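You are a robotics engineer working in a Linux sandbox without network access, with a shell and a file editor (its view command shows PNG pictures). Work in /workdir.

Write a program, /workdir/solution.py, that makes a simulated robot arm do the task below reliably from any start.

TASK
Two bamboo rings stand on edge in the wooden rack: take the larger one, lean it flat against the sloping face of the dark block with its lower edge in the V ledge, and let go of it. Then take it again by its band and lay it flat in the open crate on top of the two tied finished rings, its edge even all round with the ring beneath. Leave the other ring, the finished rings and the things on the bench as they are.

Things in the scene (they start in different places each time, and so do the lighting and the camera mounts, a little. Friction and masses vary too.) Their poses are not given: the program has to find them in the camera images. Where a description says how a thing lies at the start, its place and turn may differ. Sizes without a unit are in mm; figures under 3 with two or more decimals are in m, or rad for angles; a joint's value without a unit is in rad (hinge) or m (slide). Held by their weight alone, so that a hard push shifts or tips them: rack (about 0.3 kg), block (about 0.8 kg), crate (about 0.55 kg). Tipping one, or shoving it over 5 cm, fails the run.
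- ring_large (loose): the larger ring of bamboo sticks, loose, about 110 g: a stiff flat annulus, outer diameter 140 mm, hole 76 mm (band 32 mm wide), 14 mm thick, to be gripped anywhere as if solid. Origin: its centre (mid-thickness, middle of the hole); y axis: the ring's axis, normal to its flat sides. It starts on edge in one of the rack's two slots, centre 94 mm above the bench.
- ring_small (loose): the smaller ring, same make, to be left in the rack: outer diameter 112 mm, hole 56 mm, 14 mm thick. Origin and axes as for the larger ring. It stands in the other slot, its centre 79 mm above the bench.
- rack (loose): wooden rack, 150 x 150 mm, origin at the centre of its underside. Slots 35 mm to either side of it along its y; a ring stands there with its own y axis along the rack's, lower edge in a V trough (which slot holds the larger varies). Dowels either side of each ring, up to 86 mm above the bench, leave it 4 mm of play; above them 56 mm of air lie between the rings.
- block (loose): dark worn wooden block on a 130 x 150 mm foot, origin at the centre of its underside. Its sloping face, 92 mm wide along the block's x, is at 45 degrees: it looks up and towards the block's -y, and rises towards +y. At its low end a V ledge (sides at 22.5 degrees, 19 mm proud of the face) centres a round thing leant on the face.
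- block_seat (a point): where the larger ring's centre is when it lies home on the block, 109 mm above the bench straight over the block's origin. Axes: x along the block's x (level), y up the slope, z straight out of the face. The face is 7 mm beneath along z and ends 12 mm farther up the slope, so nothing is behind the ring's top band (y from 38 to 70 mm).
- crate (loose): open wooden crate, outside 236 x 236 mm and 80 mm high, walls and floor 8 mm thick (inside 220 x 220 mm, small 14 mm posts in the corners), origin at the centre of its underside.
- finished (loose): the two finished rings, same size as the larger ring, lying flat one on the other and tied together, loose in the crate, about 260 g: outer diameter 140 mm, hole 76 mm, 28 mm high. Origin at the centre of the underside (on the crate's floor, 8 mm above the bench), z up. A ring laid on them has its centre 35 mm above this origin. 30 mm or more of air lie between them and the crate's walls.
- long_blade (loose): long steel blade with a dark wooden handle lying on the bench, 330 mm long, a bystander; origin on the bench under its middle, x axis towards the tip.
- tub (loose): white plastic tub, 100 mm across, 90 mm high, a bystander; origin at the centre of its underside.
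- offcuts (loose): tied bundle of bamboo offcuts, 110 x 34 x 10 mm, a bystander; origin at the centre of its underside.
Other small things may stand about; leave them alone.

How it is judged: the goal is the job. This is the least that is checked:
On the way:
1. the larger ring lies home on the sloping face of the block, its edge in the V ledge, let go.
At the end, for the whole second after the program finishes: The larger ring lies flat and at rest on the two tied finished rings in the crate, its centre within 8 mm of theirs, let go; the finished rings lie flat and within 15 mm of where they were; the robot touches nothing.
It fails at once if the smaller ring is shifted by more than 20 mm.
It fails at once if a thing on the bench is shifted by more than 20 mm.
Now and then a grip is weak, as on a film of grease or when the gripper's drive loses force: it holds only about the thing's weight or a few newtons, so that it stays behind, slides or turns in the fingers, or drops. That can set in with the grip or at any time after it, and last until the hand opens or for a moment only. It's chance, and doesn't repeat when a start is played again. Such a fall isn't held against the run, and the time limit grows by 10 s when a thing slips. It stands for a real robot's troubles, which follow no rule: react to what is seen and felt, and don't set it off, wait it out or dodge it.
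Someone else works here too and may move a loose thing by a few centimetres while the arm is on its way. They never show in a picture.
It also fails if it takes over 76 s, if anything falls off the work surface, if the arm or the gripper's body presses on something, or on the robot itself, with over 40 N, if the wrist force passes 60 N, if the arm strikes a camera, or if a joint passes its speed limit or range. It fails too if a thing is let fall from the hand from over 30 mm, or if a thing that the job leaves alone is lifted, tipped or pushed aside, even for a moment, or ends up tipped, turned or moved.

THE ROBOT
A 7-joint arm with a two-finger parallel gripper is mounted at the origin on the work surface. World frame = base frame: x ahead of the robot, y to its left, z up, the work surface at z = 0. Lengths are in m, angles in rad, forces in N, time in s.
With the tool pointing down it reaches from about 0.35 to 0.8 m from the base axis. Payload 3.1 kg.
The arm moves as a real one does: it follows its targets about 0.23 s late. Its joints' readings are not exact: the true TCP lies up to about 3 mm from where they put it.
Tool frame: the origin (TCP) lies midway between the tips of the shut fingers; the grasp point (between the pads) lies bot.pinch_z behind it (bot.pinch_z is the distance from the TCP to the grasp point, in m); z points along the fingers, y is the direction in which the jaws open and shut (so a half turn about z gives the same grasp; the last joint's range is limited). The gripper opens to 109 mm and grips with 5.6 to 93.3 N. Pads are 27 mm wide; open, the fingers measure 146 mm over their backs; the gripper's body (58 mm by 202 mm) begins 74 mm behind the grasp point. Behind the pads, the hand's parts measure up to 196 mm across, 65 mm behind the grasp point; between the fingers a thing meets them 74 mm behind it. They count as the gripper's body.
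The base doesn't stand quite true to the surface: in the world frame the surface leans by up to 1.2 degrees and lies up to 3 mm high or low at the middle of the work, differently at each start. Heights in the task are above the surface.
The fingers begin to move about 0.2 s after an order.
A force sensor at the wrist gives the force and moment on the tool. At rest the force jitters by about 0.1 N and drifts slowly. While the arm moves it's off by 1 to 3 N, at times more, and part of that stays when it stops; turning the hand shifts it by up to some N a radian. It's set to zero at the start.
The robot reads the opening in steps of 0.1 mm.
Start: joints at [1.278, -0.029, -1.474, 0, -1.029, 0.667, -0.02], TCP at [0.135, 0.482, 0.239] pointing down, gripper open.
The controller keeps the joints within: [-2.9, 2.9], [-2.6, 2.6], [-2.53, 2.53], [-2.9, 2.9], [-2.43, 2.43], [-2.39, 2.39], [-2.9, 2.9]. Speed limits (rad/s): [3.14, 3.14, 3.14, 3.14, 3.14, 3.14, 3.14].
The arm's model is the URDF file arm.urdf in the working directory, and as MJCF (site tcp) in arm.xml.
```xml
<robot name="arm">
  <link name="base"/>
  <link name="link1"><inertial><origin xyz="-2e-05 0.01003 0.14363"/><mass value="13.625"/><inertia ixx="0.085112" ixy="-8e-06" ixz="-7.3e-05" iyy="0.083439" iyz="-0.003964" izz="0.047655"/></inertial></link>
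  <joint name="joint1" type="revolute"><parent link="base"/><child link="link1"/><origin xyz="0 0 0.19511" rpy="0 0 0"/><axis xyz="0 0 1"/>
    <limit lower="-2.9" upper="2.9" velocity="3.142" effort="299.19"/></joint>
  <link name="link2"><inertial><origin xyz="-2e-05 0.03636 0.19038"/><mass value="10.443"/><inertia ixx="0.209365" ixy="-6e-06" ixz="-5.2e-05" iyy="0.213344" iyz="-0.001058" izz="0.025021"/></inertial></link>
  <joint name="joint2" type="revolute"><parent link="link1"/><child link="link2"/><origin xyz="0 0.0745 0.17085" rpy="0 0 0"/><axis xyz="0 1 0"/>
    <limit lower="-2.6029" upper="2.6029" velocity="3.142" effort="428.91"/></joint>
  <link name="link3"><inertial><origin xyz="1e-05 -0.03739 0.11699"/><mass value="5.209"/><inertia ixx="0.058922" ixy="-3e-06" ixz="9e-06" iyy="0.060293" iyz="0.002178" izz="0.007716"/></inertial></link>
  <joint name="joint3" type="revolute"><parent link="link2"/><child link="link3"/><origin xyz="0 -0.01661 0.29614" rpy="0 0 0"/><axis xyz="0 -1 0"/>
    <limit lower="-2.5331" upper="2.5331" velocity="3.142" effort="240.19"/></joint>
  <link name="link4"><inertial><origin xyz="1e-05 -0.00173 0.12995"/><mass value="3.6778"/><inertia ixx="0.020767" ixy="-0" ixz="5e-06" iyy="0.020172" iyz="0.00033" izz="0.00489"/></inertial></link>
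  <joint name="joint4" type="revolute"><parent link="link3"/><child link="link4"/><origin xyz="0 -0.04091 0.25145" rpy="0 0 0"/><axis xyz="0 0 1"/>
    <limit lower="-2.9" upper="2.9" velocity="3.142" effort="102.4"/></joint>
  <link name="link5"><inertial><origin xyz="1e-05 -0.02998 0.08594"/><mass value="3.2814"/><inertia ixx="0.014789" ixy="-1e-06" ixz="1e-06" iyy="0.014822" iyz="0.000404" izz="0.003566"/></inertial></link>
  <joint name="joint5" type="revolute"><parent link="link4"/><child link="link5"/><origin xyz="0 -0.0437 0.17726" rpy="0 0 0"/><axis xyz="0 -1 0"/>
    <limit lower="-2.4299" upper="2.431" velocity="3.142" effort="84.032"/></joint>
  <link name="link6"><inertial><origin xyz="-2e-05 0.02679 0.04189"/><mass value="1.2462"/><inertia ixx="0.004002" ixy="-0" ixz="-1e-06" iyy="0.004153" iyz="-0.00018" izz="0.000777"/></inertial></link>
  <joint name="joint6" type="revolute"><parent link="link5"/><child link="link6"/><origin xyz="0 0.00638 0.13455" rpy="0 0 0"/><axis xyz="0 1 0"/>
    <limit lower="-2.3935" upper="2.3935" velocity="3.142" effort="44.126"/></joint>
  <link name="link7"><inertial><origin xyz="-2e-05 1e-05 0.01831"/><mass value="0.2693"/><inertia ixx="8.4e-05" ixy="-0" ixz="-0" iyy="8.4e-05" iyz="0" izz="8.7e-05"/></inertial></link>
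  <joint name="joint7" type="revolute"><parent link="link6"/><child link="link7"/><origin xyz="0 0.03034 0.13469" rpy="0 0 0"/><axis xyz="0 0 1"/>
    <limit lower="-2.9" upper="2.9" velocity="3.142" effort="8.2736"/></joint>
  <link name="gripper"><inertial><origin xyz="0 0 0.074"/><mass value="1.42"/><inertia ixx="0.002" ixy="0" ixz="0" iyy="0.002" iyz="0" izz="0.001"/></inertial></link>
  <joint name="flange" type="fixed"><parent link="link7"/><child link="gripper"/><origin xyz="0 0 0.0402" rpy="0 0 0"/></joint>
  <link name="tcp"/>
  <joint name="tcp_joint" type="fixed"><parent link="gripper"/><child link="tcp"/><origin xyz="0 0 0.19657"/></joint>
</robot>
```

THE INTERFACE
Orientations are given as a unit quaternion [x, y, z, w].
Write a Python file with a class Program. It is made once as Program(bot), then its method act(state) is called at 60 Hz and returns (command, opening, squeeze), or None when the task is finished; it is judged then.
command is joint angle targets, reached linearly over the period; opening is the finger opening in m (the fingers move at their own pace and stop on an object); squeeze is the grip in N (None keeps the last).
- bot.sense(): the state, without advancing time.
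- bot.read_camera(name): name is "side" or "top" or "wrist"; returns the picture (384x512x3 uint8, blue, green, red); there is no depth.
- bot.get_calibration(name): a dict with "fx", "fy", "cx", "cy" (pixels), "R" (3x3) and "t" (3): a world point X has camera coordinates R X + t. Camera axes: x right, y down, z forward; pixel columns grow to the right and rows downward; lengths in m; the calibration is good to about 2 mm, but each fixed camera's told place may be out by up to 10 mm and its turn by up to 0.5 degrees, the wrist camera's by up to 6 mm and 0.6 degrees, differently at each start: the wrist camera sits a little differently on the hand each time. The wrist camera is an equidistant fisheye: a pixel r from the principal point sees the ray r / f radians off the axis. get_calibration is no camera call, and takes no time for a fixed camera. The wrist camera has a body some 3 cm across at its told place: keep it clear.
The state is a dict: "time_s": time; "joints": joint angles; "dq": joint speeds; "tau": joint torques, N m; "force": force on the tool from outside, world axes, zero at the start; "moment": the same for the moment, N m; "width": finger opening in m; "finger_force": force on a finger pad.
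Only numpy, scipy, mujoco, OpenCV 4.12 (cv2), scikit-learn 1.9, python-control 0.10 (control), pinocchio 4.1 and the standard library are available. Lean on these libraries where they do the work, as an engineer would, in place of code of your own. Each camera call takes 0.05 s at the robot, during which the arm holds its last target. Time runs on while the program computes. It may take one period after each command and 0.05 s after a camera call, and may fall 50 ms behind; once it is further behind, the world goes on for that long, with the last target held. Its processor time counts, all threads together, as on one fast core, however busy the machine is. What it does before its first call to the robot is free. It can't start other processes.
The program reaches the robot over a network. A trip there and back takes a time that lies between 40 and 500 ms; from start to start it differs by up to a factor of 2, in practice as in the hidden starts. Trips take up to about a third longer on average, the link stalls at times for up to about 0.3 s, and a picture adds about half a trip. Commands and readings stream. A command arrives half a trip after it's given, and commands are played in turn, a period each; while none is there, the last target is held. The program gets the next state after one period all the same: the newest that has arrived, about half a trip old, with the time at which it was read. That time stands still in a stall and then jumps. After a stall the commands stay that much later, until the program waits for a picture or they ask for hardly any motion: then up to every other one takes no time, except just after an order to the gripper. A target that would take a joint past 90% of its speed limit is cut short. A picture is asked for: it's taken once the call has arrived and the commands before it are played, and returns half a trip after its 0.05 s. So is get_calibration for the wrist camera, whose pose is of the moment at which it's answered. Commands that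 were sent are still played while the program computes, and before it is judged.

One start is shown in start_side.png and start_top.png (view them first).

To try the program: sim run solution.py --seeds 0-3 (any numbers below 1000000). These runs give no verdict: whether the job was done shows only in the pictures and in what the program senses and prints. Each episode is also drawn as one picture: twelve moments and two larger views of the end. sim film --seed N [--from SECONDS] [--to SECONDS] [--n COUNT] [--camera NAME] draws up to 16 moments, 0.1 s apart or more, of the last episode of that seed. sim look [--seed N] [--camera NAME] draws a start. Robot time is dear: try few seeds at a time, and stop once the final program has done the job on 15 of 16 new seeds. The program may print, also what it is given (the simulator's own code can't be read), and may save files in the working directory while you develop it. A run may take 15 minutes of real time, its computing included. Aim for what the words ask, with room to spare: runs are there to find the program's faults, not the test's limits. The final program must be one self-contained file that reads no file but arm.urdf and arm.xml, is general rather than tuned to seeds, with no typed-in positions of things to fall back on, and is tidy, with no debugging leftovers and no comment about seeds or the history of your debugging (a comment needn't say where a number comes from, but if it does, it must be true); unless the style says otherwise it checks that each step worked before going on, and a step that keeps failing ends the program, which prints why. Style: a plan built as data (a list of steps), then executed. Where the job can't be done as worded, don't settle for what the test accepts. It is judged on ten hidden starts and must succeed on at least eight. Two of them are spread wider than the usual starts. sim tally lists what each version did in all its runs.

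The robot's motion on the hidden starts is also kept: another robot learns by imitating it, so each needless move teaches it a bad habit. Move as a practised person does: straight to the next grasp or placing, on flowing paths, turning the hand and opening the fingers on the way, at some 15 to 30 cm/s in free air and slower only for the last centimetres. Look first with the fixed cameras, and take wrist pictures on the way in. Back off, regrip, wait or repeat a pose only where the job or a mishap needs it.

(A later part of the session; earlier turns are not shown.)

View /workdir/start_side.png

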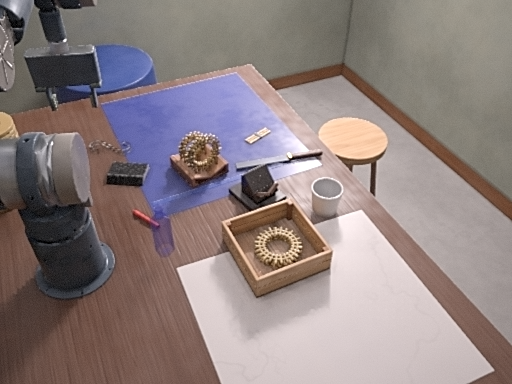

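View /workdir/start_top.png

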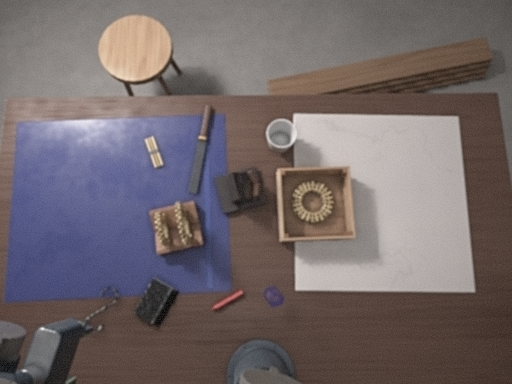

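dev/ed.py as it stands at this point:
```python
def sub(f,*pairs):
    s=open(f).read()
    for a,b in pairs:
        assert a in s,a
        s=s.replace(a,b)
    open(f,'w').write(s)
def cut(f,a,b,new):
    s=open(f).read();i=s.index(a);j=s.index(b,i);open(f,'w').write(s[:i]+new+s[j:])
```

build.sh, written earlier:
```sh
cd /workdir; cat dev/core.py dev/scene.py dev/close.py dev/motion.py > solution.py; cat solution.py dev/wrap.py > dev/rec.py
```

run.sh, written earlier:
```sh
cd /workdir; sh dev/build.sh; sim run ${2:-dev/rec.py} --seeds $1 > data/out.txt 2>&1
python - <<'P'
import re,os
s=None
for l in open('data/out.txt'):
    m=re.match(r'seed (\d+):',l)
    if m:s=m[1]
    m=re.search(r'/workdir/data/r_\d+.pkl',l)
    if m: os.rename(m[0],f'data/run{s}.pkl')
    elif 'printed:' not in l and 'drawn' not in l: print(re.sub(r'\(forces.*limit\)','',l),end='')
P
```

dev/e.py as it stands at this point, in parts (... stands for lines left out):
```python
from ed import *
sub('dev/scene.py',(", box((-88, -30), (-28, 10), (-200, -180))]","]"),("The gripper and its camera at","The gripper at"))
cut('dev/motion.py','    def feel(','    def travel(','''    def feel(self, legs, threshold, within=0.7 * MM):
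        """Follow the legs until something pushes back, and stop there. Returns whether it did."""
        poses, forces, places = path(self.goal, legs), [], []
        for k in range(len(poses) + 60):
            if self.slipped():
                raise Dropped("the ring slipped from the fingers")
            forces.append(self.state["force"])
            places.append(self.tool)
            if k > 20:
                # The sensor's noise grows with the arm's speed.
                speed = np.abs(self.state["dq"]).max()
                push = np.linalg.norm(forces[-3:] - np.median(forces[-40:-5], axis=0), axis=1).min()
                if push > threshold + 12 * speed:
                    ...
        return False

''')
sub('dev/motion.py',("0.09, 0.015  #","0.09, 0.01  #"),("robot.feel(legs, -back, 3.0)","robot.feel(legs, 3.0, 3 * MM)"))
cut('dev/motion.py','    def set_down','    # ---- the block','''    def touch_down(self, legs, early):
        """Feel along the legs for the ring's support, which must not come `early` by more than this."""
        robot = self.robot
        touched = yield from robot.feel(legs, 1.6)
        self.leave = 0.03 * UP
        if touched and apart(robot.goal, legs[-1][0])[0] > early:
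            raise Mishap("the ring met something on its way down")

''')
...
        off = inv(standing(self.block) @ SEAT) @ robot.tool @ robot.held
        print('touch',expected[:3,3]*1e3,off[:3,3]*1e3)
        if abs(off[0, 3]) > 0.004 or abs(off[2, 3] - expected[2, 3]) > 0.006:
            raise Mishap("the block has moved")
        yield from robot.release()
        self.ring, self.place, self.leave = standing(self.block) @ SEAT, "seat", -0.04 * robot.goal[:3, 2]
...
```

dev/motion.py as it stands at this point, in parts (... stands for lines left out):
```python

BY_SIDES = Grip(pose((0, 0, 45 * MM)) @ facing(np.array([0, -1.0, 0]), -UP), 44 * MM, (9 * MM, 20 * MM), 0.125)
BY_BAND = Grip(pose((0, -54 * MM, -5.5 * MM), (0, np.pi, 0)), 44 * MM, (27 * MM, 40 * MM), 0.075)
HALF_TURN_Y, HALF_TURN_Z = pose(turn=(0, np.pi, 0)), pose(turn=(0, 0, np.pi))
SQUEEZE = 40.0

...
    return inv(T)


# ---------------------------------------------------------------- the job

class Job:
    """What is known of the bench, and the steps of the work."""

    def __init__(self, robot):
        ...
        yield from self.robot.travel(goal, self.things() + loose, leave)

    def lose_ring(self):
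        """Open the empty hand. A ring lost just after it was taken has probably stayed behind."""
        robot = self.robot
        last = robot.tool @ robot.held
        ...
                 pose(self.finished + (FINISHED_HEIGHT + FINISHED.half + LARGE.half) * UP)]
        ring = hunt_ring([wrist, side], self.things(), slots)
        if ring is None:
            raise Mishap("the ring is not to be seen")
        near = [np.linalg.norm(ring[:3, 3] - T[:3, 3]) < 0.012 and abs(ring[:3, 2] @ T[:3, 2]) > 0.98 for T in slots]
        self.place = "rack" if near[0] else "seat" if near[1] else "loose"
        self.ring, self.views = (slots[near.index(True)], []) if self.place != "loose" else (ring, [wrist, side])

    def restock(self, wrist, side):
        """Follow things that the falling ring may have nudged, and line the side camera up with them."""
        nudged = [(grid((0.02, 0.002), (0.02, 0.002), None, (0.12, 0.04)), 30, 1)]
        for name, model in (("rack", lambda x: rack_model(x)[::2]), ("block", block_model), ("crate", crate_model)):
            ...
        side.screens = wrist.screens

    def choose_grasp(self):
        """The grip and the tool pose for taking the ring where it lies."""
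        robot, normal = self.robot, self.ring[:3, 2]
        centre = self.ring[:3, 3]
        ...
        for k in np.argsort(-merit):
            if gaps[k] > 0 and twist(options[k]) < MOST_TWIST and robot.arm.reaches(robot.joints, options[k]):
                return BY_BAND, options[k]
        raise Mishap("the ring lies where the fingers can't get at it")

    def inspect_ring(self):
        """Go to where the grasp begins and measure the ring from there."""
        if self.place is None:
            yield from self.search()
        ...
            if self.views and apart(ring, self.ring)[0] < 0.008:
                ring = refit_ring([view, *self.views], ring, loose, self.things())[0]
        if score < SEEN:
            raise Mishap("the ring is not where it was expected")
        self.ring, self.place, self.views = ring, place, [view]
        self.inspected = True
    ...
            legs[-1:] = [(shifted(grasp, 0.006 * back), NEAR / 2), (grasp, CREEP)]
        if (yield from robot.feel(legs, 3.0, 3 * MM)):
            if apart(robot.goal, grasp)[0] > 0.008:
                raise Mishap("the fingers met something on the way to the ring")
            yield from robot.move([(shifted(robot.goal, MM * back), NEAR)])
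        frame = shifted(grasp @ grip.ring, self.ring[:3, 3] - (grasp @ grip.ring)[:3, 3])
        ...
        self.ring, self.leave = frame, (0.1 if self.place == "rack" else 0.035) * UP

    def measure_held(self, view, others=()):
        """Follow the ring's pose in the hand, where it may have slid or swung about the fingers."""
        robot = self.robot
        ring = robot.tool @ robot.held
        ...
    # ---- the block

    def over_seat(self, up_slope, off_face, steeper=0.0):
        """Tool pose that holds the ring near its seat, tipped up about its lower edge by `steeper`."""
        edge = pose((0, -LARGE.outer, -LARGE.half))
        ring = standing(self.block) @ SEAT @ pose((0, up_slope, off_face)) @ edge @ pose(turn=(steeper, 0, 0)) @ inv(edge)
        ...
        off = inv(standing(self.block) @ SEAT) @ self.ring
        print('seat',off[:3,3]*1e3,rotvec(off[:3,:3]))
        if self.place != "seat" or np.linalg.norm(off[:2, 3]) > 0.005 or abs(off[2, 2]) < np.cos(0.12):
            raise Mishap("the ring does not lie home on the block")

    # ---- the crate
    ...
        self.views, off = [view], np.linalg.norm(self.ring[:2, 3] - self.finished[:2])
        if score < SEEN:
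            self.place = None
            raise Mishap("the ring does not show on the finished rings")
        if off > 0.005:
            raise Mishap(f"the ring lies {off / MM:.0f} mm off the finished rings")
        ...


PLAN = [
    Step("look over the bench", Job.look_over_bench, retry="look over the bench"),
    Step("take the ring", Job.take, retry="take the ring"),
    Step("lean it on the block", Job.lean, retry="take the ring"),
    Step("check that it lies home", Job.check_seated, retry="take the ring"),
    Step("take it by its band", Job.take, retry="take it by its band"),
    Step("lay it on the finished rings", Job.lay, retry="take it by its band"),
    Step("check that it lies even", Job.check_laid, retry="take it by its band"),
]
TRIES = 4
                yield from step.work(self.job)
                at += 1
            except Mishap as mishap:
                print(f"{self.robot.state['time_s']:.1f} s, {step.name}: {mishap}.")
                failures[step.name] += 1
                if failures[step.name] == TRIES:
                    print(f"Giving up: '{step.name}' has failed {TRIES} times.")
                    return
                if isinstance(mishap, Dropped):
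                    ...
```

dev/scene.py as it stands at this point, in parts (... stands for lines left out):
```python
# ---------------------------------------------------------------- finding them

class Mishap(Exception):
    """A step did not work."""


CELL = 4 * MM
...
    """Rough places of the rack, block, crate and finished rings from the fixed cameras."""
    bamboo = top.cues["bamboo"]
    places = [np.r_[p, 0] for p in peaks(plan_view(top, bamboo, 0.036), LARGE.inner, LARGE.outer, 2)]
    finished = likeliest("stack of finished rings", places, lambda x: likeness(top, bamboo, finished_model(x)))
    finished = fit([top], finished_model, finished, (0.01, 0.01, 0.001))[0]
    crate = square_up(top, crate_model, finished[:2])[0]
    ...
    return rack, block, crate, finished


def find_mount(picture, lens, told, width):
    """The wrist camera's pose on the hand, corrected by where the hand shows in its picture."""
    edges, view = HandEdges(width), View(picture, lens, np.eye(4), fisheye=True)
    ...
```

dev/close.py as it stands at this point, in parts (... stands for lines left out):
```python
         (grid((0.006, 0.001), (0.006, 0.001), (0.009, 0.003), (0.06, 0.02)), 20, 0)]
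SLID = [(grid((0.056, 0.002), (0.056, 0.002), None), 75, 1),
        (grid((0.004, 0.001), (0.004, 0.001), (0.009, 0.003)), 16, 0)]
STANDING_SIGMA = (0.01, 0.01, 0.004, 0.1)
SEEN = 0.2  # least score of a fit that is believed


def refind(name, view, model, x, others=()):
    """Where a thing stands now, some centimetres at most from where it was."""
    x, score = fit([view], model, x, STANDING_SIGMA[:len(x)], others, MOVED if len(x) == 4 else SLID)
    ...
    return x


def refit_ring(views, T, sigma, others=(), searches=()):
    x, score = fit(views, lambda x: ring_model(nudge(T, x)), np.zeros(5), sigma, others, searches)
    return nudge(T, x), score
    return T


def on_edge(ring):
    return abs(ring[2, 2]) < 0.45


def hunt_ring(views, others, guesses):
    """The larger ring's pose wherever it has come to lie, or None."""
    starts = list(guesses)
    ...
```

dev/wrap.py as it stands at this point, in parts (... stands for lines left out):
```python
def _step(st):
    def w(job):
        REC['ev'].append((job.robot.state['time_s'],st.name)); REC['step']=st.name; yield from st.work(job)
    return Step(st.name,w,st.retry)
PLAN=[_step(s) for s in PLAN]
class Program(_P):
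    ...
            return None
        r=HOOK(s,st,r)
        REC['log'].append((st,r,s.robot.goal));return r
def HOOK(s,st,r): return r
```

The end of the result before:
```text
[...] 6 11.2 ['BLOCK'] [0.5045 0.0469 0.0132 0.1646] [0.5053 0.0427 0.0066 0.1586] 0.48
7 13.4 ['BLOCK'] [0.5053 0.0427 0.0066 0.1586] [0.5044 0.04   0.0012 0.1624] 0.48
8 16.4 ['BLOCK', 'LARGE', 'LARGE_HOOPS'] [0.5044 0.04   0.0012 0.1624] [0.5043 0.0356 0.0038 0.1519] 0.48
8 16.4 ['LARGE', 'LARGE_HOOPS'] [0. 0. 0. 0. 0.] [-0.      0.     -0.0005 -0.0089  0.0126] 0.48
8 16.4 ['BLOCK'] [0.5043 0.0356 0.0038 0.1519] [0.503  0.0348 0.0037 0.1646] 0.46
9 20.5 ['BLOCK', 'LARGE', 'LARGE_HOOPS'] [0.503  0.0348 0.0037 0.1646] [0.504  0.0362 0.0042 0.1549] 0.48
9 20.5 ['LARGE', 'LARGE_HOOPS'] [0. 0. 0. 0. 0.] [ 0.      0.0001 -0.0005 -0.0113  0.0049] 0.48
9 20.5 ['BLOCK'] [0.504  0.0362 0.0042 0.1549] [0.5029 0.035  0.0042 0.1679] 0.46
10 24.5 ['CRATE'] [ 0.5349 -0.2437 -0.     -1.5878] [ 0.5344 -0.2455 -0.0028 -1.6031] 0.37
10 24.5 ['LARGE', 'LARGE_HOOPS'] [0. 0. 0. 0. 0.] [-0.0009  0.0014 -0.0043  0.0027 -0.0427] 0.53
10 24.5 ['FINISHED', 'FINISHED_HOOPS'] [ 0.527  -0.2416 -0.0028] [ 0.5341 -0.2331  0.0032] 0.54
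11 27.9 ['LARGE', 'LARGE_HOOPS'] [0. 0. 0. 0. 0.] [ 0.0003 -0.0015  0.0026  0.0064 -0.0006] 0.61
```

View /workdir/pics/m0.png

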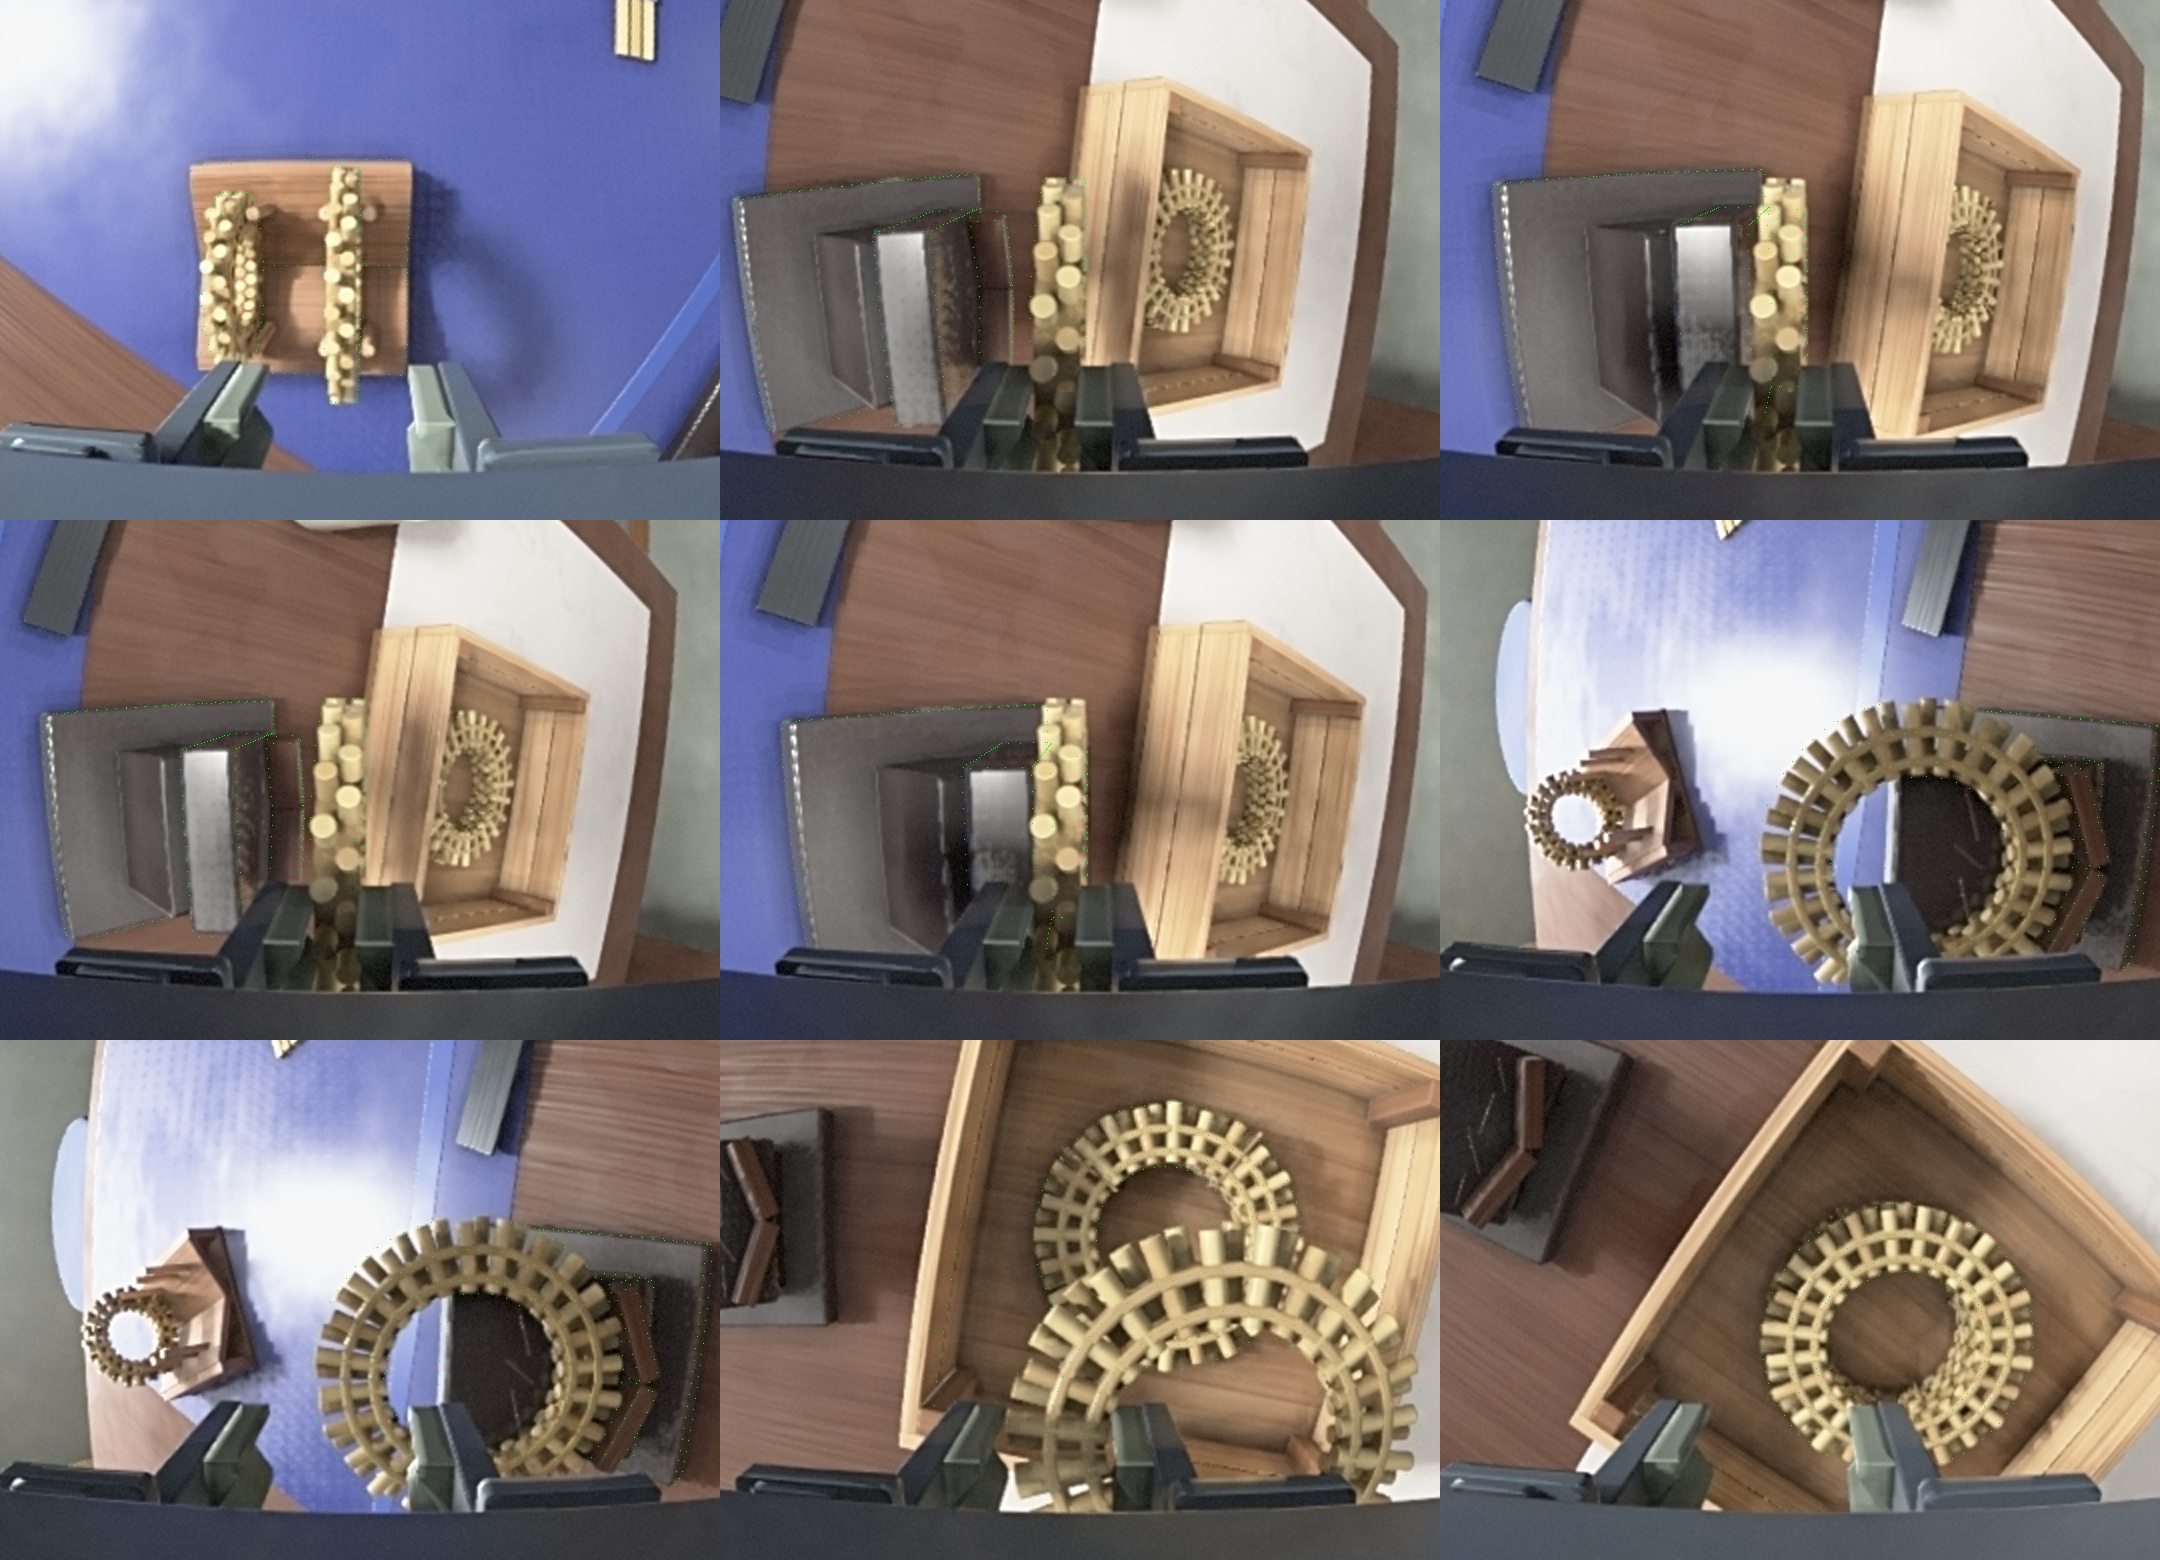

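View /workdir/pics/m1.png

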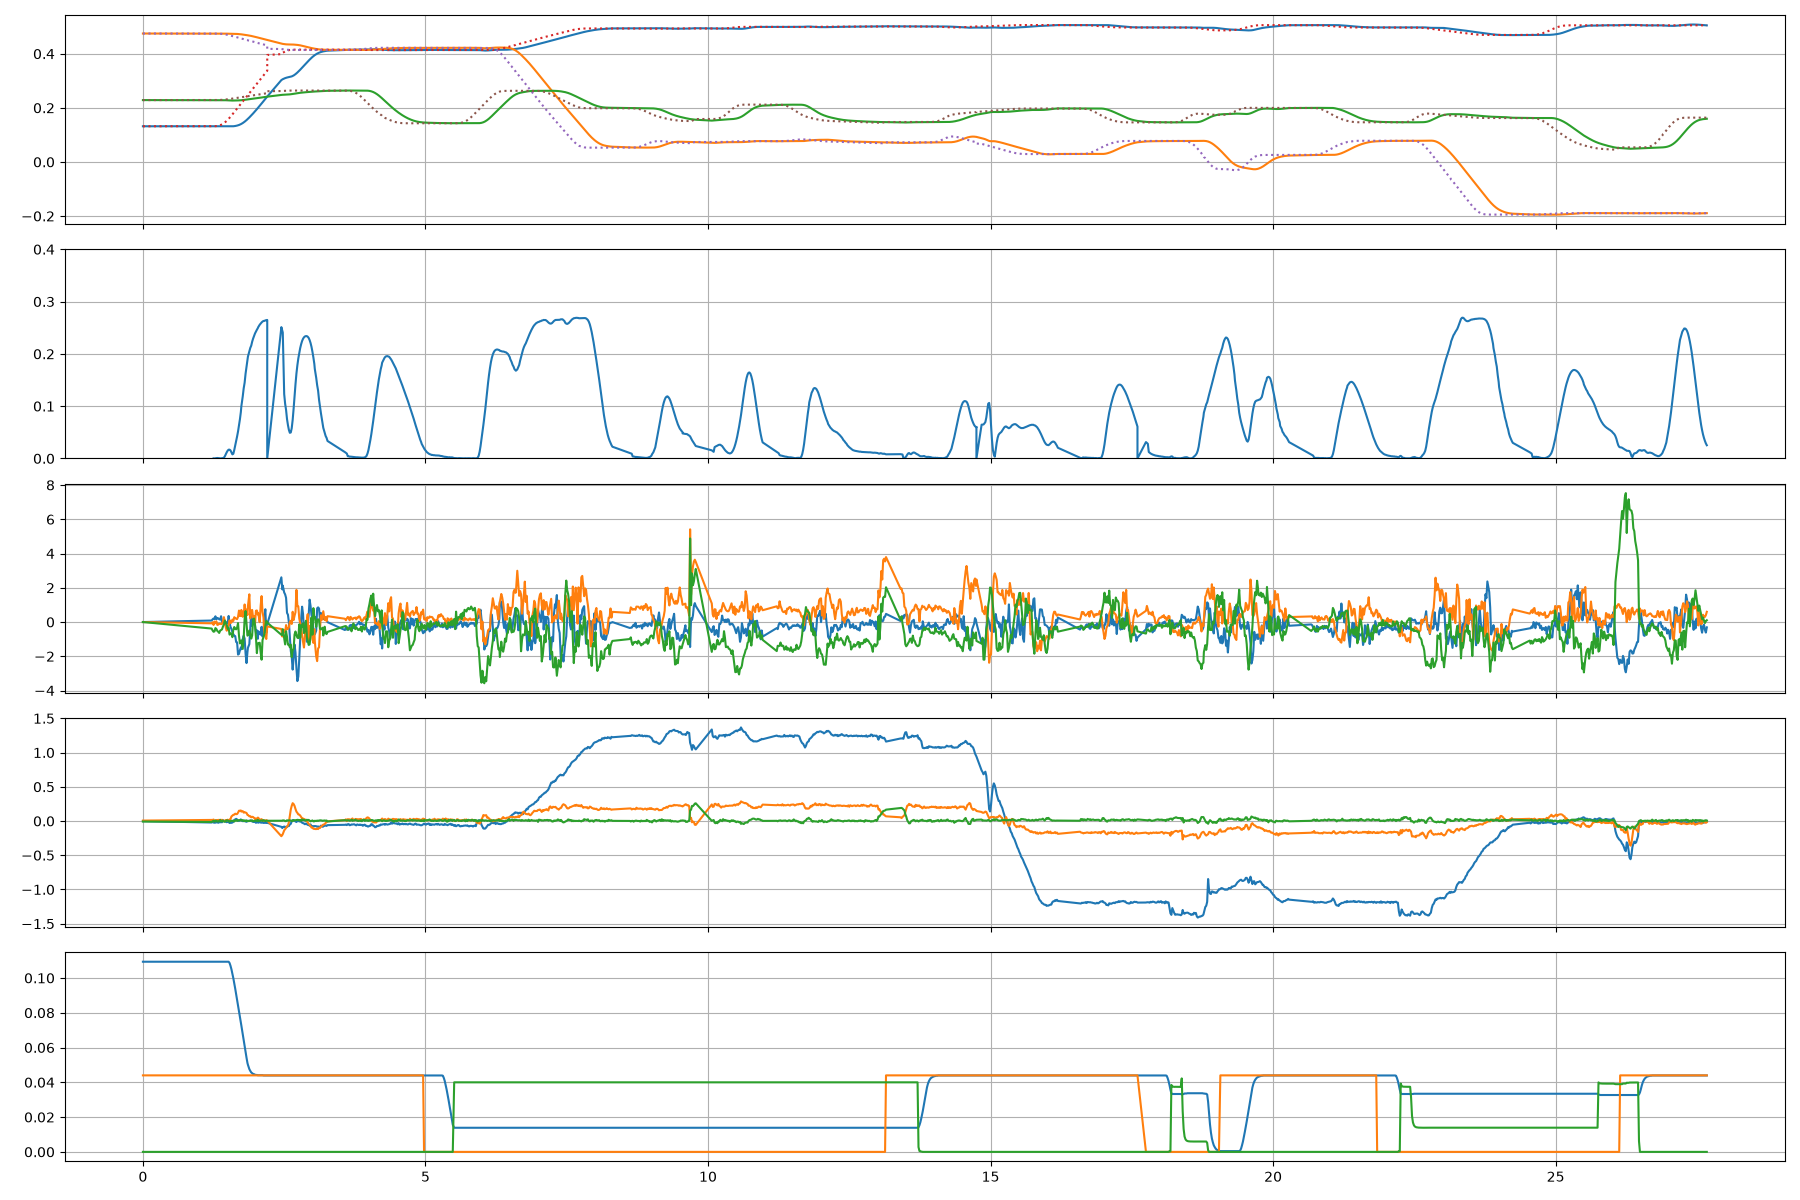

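```bash
cd /workdir; cat > dev/e.py <<'E'
from ed import *
s=open('dev/motion.py').read()
i=s.index('# ---------------------------------------------------------------- the job')
open('dev/motion.py','w').write(s[:i].rstrip()+'\n')
sub('dev/motion.py',('''                raise Dropped("the ring slipped from the fingers")
            yield self.command(T)
''','''                raise Dropped("the ring slipped from the fingers")
            yield self.command(T)
        if apart(self.arm.tool(self.joints), self.goal)[0] > 0.005:
            self.goal = self.arm.tool(self.joints)
            raise Mishap("the arm does not reach there")
'''),("HALF_TURN_Y, HALF_TURN_Z = pose(turn=(0, np.pi, 0)), pose(turn=(0, 0, np.pi))","TURNED_OVER = pose(turn=(0, np.pi, 0))"))
sub('dev/scene.py',('''    """A step did not work."""
''','''    """A step did not work. `resume` names the step to go on from, if not the usual one."""

    def __init__(self, why, resume=None):
        super().__init__(why)
        self.resume = resume
'''),("def find_mount(",'''def clutter_map(top):
    """How much of the bench around each place is covered by small things of any kind (0..1)."""
    plan = plan_view(top, top.cues["colour"], 0.04)
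    plan = np.clip(plan * 128 + (-128, 128, 128), 0, 255).astype(np.uint8)
    return cv2.blur((cv2.absdiff(plan, cv2.medianBlur(plan, 41)).max(2) > 12).astype(np.float32), (7, 7))


def find_mount('''))
E
python dev/e.py; cat > dev/job.py <<'E'


# ---------------------------------------------------------------- the job

class Job:
    """What is known of the bench, and the steps of the work."""

    def __init__(self, robot):
        self.robot = robot
        self.rack = self.block = self.crate = None  # x, y, z, yaw
        self.finished = None    # x, y and the bench's z under the finished rings
        self.clutter = None
        self.ring = None        # the larger ring's pose, where it lies or was last taken
        self.place = None       # "rack", "seat" or "loose"; None while it has to be searched for
        self.views = []         # pictures of a loose ring where it lies
        self.inspected = False  # whether the hand waits at the ring, having just measured it
        self.leave = None       # the hand's way out, while it is among things

    def things(self):
        rack = standing(self.rack)
        return [(RACK, rack), (DOWELS, rack), (SMALL, rack @ SMALL_SLOT), *block_model(self.block),
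                *crate_model(self.crate), finished_model(self.finished)[0]]

    def seat(self):
        return standing(self.block) @ SEAT

    def stack_top(self):
        return self.finished + (FINISHED_HEIGHT + FINISHED.half + LARGE.half) * UP

    def lies_home(self):
        off = inv(self.seat()) @ self.ring
        return self.inspected and self.place == "seat" and np.hypot(*off[:2, 3]) < 0.005 and abs(off[2, 2]) > 0.992

    def lies_even(self):
        off = self.ring[:3, 3] - self.stack_top()
        return self.inspected and np.hypot(*off[:2]) < 0.004 and abs(off[2]) < 0.008 and abs(self.ring[2, 2]) > 0.992

    def go(self, goal):
        distance, angle = apart(self.robot.goal, goal)
        if distance > 0.02 or angle > 0.15:
            lying = [(LARGE, self.ring)] if self.place and self.robot.grip is None else []
            leave, self.leave = self.leave, None
            yield from self.robot.travel(goal, self.things() + lying, leave)

    def look_over_bench(self):
        top, side = self.robot.fixed_view("top"), self.robot.fixed_view("side")
        self.robot.calibrate_wrist()
        self.rack, self.block, self.crate, self.finished = survey(top, side)
        self.clutter = clutter_map(top)
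        self.ring, self.place = standing(self.rack) @ LARGE_SLOT, "rack"
        yield from ()

    # ---- a lost ring

    def lose_ring(self):
        """Open the empty hand. A ring lost just after it was taken has probably stayed behind."""
        robot = self.robot
        last = robot.tool @ robot.held
        if apart(last, self.ring)[0] > 0.09:
            self.ring, self.place = last, None
        robot.opening, robot.grip = robot.grip.opening, None
        self.views, self.leave = [], -0.03 * robot.goal[:3, 2]

    def search(self):
        """Rise to an overview and find the fallen ring. If that fails, the next overview is nearer the middle."""
        robot = self.robot
        yield from self.go(shifted(facing(-UP, robot.goal[:3, 1]), np.r_[self.ring[:2, 3], 0.3]))
        wrist = yield from robot.look()
        side = robot.fixed_view("side")
        self.restock(wrist, side)
        known = {"rack": standing(self.rack) @ LARGE_SLOT, "seat": self.seat()}
        ring = hunt_ring([wrist, side], self.things(), [*known.values(), pose(self.stack_top())])
        if ring is None:
            self.ring = between(self.ring, self.seat(), 0.6)
            raise Mishap("the ring is not to be seen")
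        self.ring, self.place, self.views = ring, "loose", [wrist, side]
        for place, T in known.items():
            if apart(ring, T)[0] < 0.012 and abs(ring[:3, 2] @ T[:3, 2]) > 0.98:
                self.ring, self.place = T, place

    def restock(self, wrist, side):
        """Follow things that the falling ring may have nudged, and line the side camera up with them."""
        nudged = [(grid((0.026, 0.002), (0.026, 0.002), None, (0.12, 0.04)), 36, 1)]
        for name, model in (("rack", lambda x: rack_model(x)[::2]), ("block", block_model), ("crate", crate_model)):
            x, score = fit([wrist], model, getattr(self, name), STANDING_SIGMA, searches=nudged)
            if score > 1.5 * SEEN:
                setattr(self, name, x)
        things, camera = self.things(), side.camera
        def aim(x):
            return camera @ pose(turn=x) @ inv(camera)
        x, _ = fit([side], lambda x: [(shape, aim(x) @ T) for shape, T in things], np.zeros(3), (0.01,) * 3,
                   searches=[(grid((0.02, 0.002), (0.02, 0.002), None), 16, 0)], widths=(1.5, 1.0))
        side.camera, side.screens = inv(aim(x)) @ camera, wrist.screens

    # ---- taking the ring

    def choose_grasp(self):
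        """The grip and the tool pose for taking the ring where it lies."""
        robot, centre = self.robot, self.ring[:3, 3]
        normal = self.ring[:3, 2] * np.copysign(1, self.ring[2, 2])
        upright = shifted(facing(normal, UP), centre)
        if self.place == "rack":
            return BY_SIDES, min((T @ inv(BY_SIDES.ring) for T in (upright, upright @ TURNED_OVER)), key=twist)
        if self.place == "seat":
            return BY_BAND, upright @ inv(BY_BAND.ring)

        options = []
        for turn in np.radians(np.arange(-165, 181, 15)):
            ring = upright @ pose(turn=(0, 0, turn))
            if normal[2] > 0.4:
                options.append((BY_BAND, ring @ inv(BY_BAND.ring)))
            if ring[2, 1] > 0.5:
                options += [(BY_SIDES, T @ inv(BY_SIDES.ring)) for T in (ring, ring @ TURNED_OVER)]
        points, merits = hand_points(BY_BAND.opening), []
        for grip, T in options:
            gap = clearance(np.array([T, T @ pose((0, 0, -0.03))]), points, self.things()).min()
            cells = np.clip((apply(T, points)[:, :2] - BENCH[0, 0]) / CELL, 0, np.subtract(self.clutter.shape, 1))
            clutter = self.clutter[tuple(cells.astype(int).T)].mean()
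            merits.append(min(gap, 0.008) - 0.001 * apart(T, robot.goal)[1] + 0.03 * T[2, 3] - 0.01 * clutter
                          - 0.003 * (grip is BY_SIDES) if gap > 0 and twist(T) < MOST_TWIST else -np.inf)
        for k in np.argsort(merits)[::-1][:6]:
            if np.isfinite(merits[k]) and robot.arm.reaches(robot.joints, options[k][1]):
                return options[k]
        self.place = None
        raise Mishap("the ring lies where the fingers can't get at it")

    def inspect(self):
        """Go to where the grasp begins and measure the ring from there."""
        if self.inspected:
            return
        if self.place is None:
            yield from self.search()
        grip, grasp = self.choose_grasp()
        self.robot.opening = grip.opening
        yield from self.go(grasp @ pose((0, 0, -0.12 if self.place == "loose" else -grip.standoff)))
        view = yield from self.robot.look()
        place, self.place = self.place, None
        ring, score = {"rack": self.see_in_rack, "seat": self.see_on_seat, "loose": self.see_loose}[place](view)
        if score < SEEN:
            raise Mishap("the ring is not where it was expected")
        self.ring, self.place, self.views, self.inspected = ring, place, [view], True

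    def see_in_rack(self, view):
        self.rack = refind("rack", view, rack_model, [self.rack, self.rack + (0, 0, 0, np.pi)])
        return refit_ring([view], standing(self.rack) @ LARGE_SLOT, (0.002, 0.001, 0.003, 0.02, 0.03), self.things())

    def see_on_seat(self, view):
        block = refind("block", view, lambda x: block_model(x) + ring_model(standing(x) @ SEAT), [self.block])
        ring, score = refit_ring([view], standing(block) @ SEAT, RING_SIGMA, block_model(block), RING_NEARBY)
        if score < 1.5 * SEEN:
            return ring, 0.0
        self.block = fit([view], block_model, block, (0.01, 0.01, 0.0003, 0.1), [(LARGE, ring)])[0]
        return ring, score

    def see_loose(self, view):
        shifts = [(grid((0.03, 0.002), (0.03, 0.002), (0.012, 0.006), None, None), 45, 1)]
        ring, score = refit_ring([view], self.ring, RING_SIGMA, self.things(), shifts + RING_NEARBY)
        if apart(ring, self.ring)[0] < 0.008:
            ring = refit_ring([view, *self.views], ring, RING_SIGMA, self.things())[0]
        return ring, score

    def take(self):
        robot, self.inspected = self.robot, False
        grip, grasp = self.choose_grasp()
        back = -grasp[:3, 2]
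        self.leave = 0.04 * back
        legs = [(shifted(grasp, 0.05 * back), 0.8 * FAST), (shifted(grasp, 0.02 * back), 0.6 * FAST), (grasp, NEAR)]
        if self.place == "loose":
            legs[-1:] = [(shifted(grasp, 0.005 * back), 0.5 * NEAR), (grasp, CREEP)]
        if (yield from robot.feel(legs, 3.0, 3 * MM)):
            if apart(robot.goal, grasp)[0] > 0.008:
                raise Mishap("the fingers met something on the way to the ring")
            yield from robot.move([(shifted(robot.goal, MM * back), NEAR)])
        self.ring = grasp @ grip.ring
        yield from robot.close(grip, inv(robot.goal) @ self.ring)
        self.leave = (0.1 if grip is BY_SIDES else 0.035) * UP

    def measure_held(self, view, others=()):
        """Follow the ring's pose in the hand, where it may have slid or swung about the fingers."""
        robot = self.robot
        ring = robot.tool @ robot.held
        if robot.grip is BY_SIDES:
            seen, score = refit_ring([view], ring, (0.003, 0.0005, 0.0005, 0.005, 0.005), others,
                                     [(grid((0.04, 0.002), None, None, None, None), 60, 1)])
            # Edge on, only one ragged end shows: that tells a slip, but no finer place than was known.
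            if score > SEEN and apart(seen, ring)[0] > 0.004:
                ring = seen
        else:
            pinch, fits = pose(inv(BY_BAND.ring)[:3, 3]), [(ring, SEEN)]
            near = [(grid((0.012, 0.002), (0.004, 0.002), (0.008, 0.004), (0.1, 0.1), (0.2, 0.1)), 40, 1)]
            for droop, roll in ((0, 0), (0.25, 0), (0.5, 0), (0, 0.4), (0, -0.4), (0.75, 0)):
                start = ring @ pinch @ pose(turn=(droop, roll, 0)) @ inv(pinch)
                fits.append(refit_ring([view], start, (0.003, 0.003, 0.004, 0.05, 0.05), others, near))
                if fits[-1][1] > 2 * SEEN:
                    break
            ring = max(fits, key=lambda f: f[1])[0]
        robot.held = inv(robot.tool) @ ring
        return ring

    def touch_down(self, legs, early):
        """Feel along the legs for the ring's support, which must not come `early` by more than this."""
        touched = yield from self.robot.feel(legs, 1.6)
        self.leave = 0.02 * UP
        if touched and apart(self.robot.goal, legs[-1][0])[0] > early:
            raise Mishap("the ring met something on its way down")

    # ---- the block

    def over_seat(self, up_slope, off_face, steeper=0.0):
        """Tool pose that holds the ring near its seat, tipped up about its lower edge by `steeper`."""
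        edge = pose((0, -LARGE.outer, -LARGE.half))
        tipped = edge @ pose(turn=(steeper, 0, 0)) @ inv(edge)
        return self.seat() @ pose((0, up_slope, off_face)) @ tipped @ inv(self.robot.held)

    def lean(self):
        robot = self.robot
        if robot.grip is BY_SIDES:
            as_taken = twist(self.over_seat(0, 0))
            if as_taken > np.pi / 2:
                robot.held = robot.held @ TURNED_OVER
        yield from self.go(self.over_seat(0.026, 0.034))
        view = yield from robot.look()
        ring = self.measure_held(view)
        self.block = refind("block", view, block_model, [self.block], [(LARGE, ring)])

        # Where the rack stands close behind the block, the ring is set down a little steeper and sinks back.
        angles = np.radians(np.arange(0, 16, 2))
        poses = np.array([self.over_seat(-0.003, 0, angle) for angle in angles])
        gaps = clearance(poses, hand_points(robot.grip.opening), self.things()[:3])
        steeper = angles[np.minimum(gaps, 0.008).argmax()]
        yield from self.touch_down([(self.over_seat(0.022, 0.008, steeper), 0.5 * FAST),
                                    (self.over_seat(0.004, 0.0015, steeper), 0.6 * NEAR),
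                                    (self.over_seat(-0.007, 0.001, steeper), CREEP)], early=0.031)

        # Let go only if the block is still there: beside the ledge, the ring would roll off.
        view = yield from robot.look()
        ring, before = robot.tool @ robot.held, self.seat()
        self.block = refind("block", view, block_model, [self.block], [(LARGE, ring)])
        sideways, _, outward = (inv(before) @ self.seat())[:3, 3]
        print('touch',steeper,gaps[0].round(3),((inv(before)@ring)[:3,3]*1e3).round(1),round(sideways*1e3,1),round(outward*1e3,1))
        if abs(sideways) > 0.004 or abs(outward) > 0.006:
            raise Mishap("the block has moved")
        yield from robot.release()
        self.ring, self.place, self.leave = self.seat(), "seat", -0.04 * robot.goal[:3, 2]

    def check_home(self):
        yield from self.inspect()
        print('seat',((inv(self.seat()) @ self.ring)[:3,3]*1e3).round(1))
        if not self.lies_home():
            raise Mishap("the ring does not lie home on the block")

    # ---- the crate

    def on_stack(self, room):
        """Tool pose that lays the ring on the finished rings, turned just enough for `room` at the crate's walls."""
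        robot = self.robot
        level = shifted(facing(UP, (robot.goal @ robot.held)[:3, 1]), self.stack_top())
        turns = np.radians(np.arange(-90, 91, 5))
        options = np.array([level @ pose(turn=(0, 0, turn)) @ inv(robot.held) for turn in turns])
        gaps = clearance(options, hand_points(BY_BAND.opening), crate_model(self.crate))
        merit = np.minimum(gaps, room) - 0.004 * np.abs(turns) - [twist(T) > MOST_TWIST for T in options]
        return options[merit.argmax()]

    def lay(self):
        robot = self.robot
        if robot.grip is BY_SIDES:
            raise Mishap("held by its sides, the ring can't be laid flat", resume="lean it on the block")
        # From a little to one side, the wrist camera sees the finished rings past the one in the hand.
        goal = self.on_stack(0.014)
        yield from self.go(shifted(goal, 0.05 * goal[:3, 0] + 0.12 * UP))
        view = yield from robot.look()
        ring = self.measure_held(view, finished_model(self.finished)[:1])
        self.finished = refind("stack of finished rings", view, finished_model, [self.finished], [(LARGE, ring)])
        self.crate = refind("crate", view, lambda x: crate_model(np.r_[x[:2], self.finished[2], x[3]]), [self.crate],
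                            [(LARGE, ring)])
        self.crate[2] = self.finished[2]

        goal = self.on_stack(0.008)
        yield from self.touch_down([(shifted(goal, 0.06 * UP), 0.7 * FAST), (shifted(goal, 0.025 * UP), 0.5 * FAST),
                                    (shifted(goal, 0.005 * UP), 0.6 * NEAR), (shifted(goal, -0.006 * UP), CREEP)],
                                   early=0.026)
        print('laid',((robot.goal-goal)[:3,3]*1e3).round(1))
        self.ring = goal @ robot.held
        yield from robot.release()
        self.place, self.leave = "loose", None

    def check_even(self):
        robot = self.robot
        if not self.inspected:
            yield from robot.move([(shifted(robot.goal, 0.11 * UP), FAST)])
            view = yield from robot.look()
            self.ring, score = refit_ring([view], self.ring, RING_SIGMA, self.things(), RING_NEARBY)
            if score < 1.5 * SEEN:
                self.place = None
                raise Mishap("the ring does not show on the finished rings")
            self.finished = peep_under(view, self.ring, self.finished)
            self.views, self.inspected = [view], True
        off = np.hypot(*(self.ring[:2, 3] - self.finished[:2]))
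        if not self.lies_even():
            raise Mishap(f"the ring does not lie flat and even ({off / MM:.0f} mm off centre)")
        print(f"Done: the ring lies flat, {off / MM:.1f} mm from the centre of the finished rings.")


@dataclass(frozen=True)
class Step:
    name: str
    work: Callable           # a method of Job; it raises Mishap if it did not work
    retry: str               # the step to go on from after a mishap that leaves the hand empty
    unless: Callable = None  # the step is not needed if this holds, as when the ring has slipped into place


PLAN = [
    Step("look over the bench", Job.look_over_bench, retry="look over the bench"),
    Step("go to the ring", Job.inspect, retry="go to the ring"),
    Step("take it", Job.take, retry="go to the ring", unless=Job.lies_home),
    Step("lean it on the block", Job.lean, retry="go to the ring", unless=Job.lies_home),
    Step("check that it lies home", Job.check_home, retry="go to the ring"),
    Step("go to its band", Job.inspect, retry="go to its band"),
    Step("take it by its band", Job.take, retry="go to its band", unless=Job.lies_even),
    Step("lay it on the finished rings", Job.lay, retry="go to its band", unless=Job.lies_even),
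    Step("check that it lies even", Job.check_even, retry="go to its band"),
]
TRIES = 5


class Program:
    def __init__(self, bot):
        self.robot = Robot(bot)
        self.job = Job(self.robot)
        self.commands = self.execute(PLAN)

    def execute(self, plan):
        names, failures, at = [step.name for step in plan], Counter(), 0
        while at < len(plan):
            step = plan[at]
            try:
                if not (step.unless and step.unless(self.job)):
                    yield from step.work(self.job)
                at += 1
            except Mishap as mishap:
                print(f"{self.robot.state['time_s']:.1f} s, {step.name}: {mishap}.")
                failures[step.name] += 1
                if failures[step.name] == TRIES:
                    print(f"Giving up: '{step.name}' has failed {TRIES} times.")
                    return
                if isinstance(mishap, Dropped):
                    self.job.lose_ring()
                at = names.index(mishap.resume or (step.retry if self.robot.grip is None else step.name))

    def act(self, state):
        self.robot.state = state
        return next(self.commands, None)
E
cat > dev/e.py <<'E'
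from ed import *
cut('dev/close.py','def refind','def refit_ring','''def refind(name, view, model, starts, others=()):
    """Where a thing stands now, some centimetres at most from one of the places where it may have been."""
    fits = [fit([view], model, x, STANDING_SIGMA[:len(x)], others, MOVED if len(x) == 4 else SLID) for x in starts]
    x, score = max(fits, key=lambda f: f[1])
    if score < SEEN:
        raise Mishap(f"the {name} is not where it was")
    return x


''')
cut('dev/close.py','def on_edge','def hunt_ring','''def peep_under(view, ring, finished):
    """The finished rings' place: as it was, unless they show beside the ring that lies on them."""
    near = [(grid((0.012, 0.002), (0.012, 0.002), None), 20, 1)]
    fits = [fit([view], finished_model, finished + 0.024 * np.array([np.cos(a), np.sin(a), 0]), (0.01, 0.01, 0.001),
                [(LARGE, ring)], near, (1.5, 1.2)) for a in np.arange(6) * np.pi / 3]
    fits = [f for f in fits if np.hypot(*(f[0][:2] - ring[:2, 3])) > 0.01]
    print('peep',np.round([f[1] for f in fits],2))
    return max([(finished, 2 * SEEN), *fits], key=lambda f: f[1])[0]


''')
sub('dev/close.py',("STANDING_SIGMA = ","RING_NEARBY = [(grid((0.016, 0.002), (0.016, 0.002), (0.008, 0.004), (0.12, 0.12), (0.12, 0.12)), 35, 1)]\nRING_SIGMA = (0.005, 0.005, 0.005, 0.05, 0.05)\nSTANDING_SIGMA = "))
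sub('dev/wrap.py',("Step(st.name,w,st.retry)","Step(st.name,w,st.retry,st.unless)"),("def HOOK(s,st,r): return r",'''_H={}
def HOOK(s,st,r):
    import os,json
    if 'cfg' not in _H:
        _H['cfg']=json.load(open('/workdir/dev/drop.json')); rng=np.random.default_rng(int(abs(REC['views'][0]['lens']['t'][0])*1e6)+_H['cfg'].get('salt',0))
        if _H['cfg'].get('steps'):
            _H['step'],lo,hi=_H['cfg']['steps'][rng.integers(len(_H['cfg']['steps']))];_H['at']=rng.uniform(lo,hi)*60;_H['n']=0
    if _H.get('step') and REC['step'].startswith(_H['step']):
        _H['n']+=1
        if _H['at']<=_H['n']<_H['at']+7 and s.robot.grip:
            if _H['n']<_H['at']+1: print('FORCED DROP',_H['step'],round(_H['at']/60,2))
            return r[0],s.robot.grip.opening+.01,r[2]
    return r'''))
E
python dev/e.py; sed -i 's/dev\/motion.py >/dev\/motion.py dev\/job.py >/' dev/build.sh; echo '{"steps":[["lean",0.3,1.6],["lay",0.3,1.5]]}' > dev/drop.json; sh dev/run.sh 10-15
```

```text
seed 10: ran (35.92 s, 2.62 s of it while the program computed)
  peaks : {'wrist_N': 8.24, 'joint_speed': 0.75}
    FORCED DROP lean 0.91
    7.4 s, lean it on the block: the ring slipped from the fingers.
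    16.8 s, take it: the fingers shut to 18 mm, which is not the ring.
    touch 0.0 0.131 [-0.1  2.7  0.9] 0.2 -3.2
    seat [ 1.7  1.  -1.5]
    laid [ 0.1 -0.1 -0.1]
    peep []
    Done: the ring lies flat, 0.4 mm from the centre of the finished rings.
seed 11: ran (52.68 s, 4.98 s of it while the program computed)
  peaks : {'wrist_N': 15.5, 'joint_speed': 0.48}
    FORCED DROP lean 1.47
    8.0 s, lean it on the block: the ring slipped from the fingers.
    16.9 s, lean it on the block: the ring slipped from the fingers.
    touch 0.0 0.123 [0.5 2.9 2.1] 0.3 -0.2
    seat [-2.8  1.1  0.6]
    25.5 s, check that it lies home: the ring does not lie home on the block.
    28.1 s, take it: the fingers shut to 9 mm, which is not the ring.
    29.4 s, go to the ring: the block is not where it was.
    touch 0.0 0.125 [-0.4  0.7  1.1] -0.7 1.7
    seat [ 0.4  1.6 -1.8]
    laid [ 0.2 -0.2  2.2]
    peep [0.01]
    Done: the ring lies flat, 1.2 mm from the centre of the finished rings.
seed 12: ran (32.04 s, 2.59 s of it while the program computed)
  peaks : {'wrist_N': 8.55, 'joint_speed': 0.43}
    FORCED DROP lean 1.4
    7.6 s, lean it on the block: the ring slipped from the fingers.
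    touch 0.0 0.129 [ 0.  -6.3  1.3] 1.0 0.4
    seat [-2.1  1.3 -2.1]
    laid [ 0.3 -0.1  2. ]
    peep [0.03]
    Done: the ring lies flat, 0.6 mm from the centre of the finished rings.
seed 13: ran (37.04 s, 3.06 s of it while the program computed)
  peaks : {'wrist_N': 5.3, 'joint_speed': 0.51}; upsets: ['block was moved 32 mm at 12.2 s']
    6.8 s, lean it on the block: the ring slipped from the fingers.
    touch 0.0 0.129 [ 0.4 -0.8  1.4] -1.0 -0.2
    seat [ 0.2  1.1 -1.8]
    FORCED DROP lay 0.83
    20.9 s, lay it on the finished rings: the ring slipped from the fingers.
    laid [ 0.3 -0.2  1.5]
    peep [0.05 0.01 0.09]
    Done: the ring lies flat, 1.2 mm from the centre of the finished rings.
seed 14: ran (31.06 s, 2.58 s of it while the program computed)
  peaks : {'wrist_N': 13.72, 'joint_speed': 0.49}
    touch 0.0 0.028 [-0.  -6.3  0.8] 0.8 -3.6
    seat [ 0.6  0.7 -1.5]
    FORCED DROP lay 0.8
    16.7 s, lay it on the finished rings: the ring slipped from the fingers.
    laid [ 0.3  0.5 19.8]
    peep []
    Done: the ring lies flat, 0.7 mm from the centre of the finished rings.
seed 15: ran (27.92 s, 2.48 s of it while the program computed)
  peaks : {'wrist_N': 10.62, 'joint_speed': 0.52}
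    touch 0.0 0.127 [0.1 3.  2.9] 1.5 0.5
    seat [ 1.8  0.9 -1. ]
    FORCED DROP lay 0.58
    16.5 s, lay it on the finished rings: the ring slipped from the fingers.
    25.8 s, lay it on the finished rings: the stack of finished rings is not where it was.
    26.1 s, lay it on the finished rings: the stack of finished rings is not where it was.
    26.3 s, lay it on the finished rings: the stack of finished rings is not where it was.
    26.5 s, lay it on the finished rings: the stack of finished rings is not where it was.
    Giving up: 'lay it on the finished rings' has failed 5 times.
6 run
```

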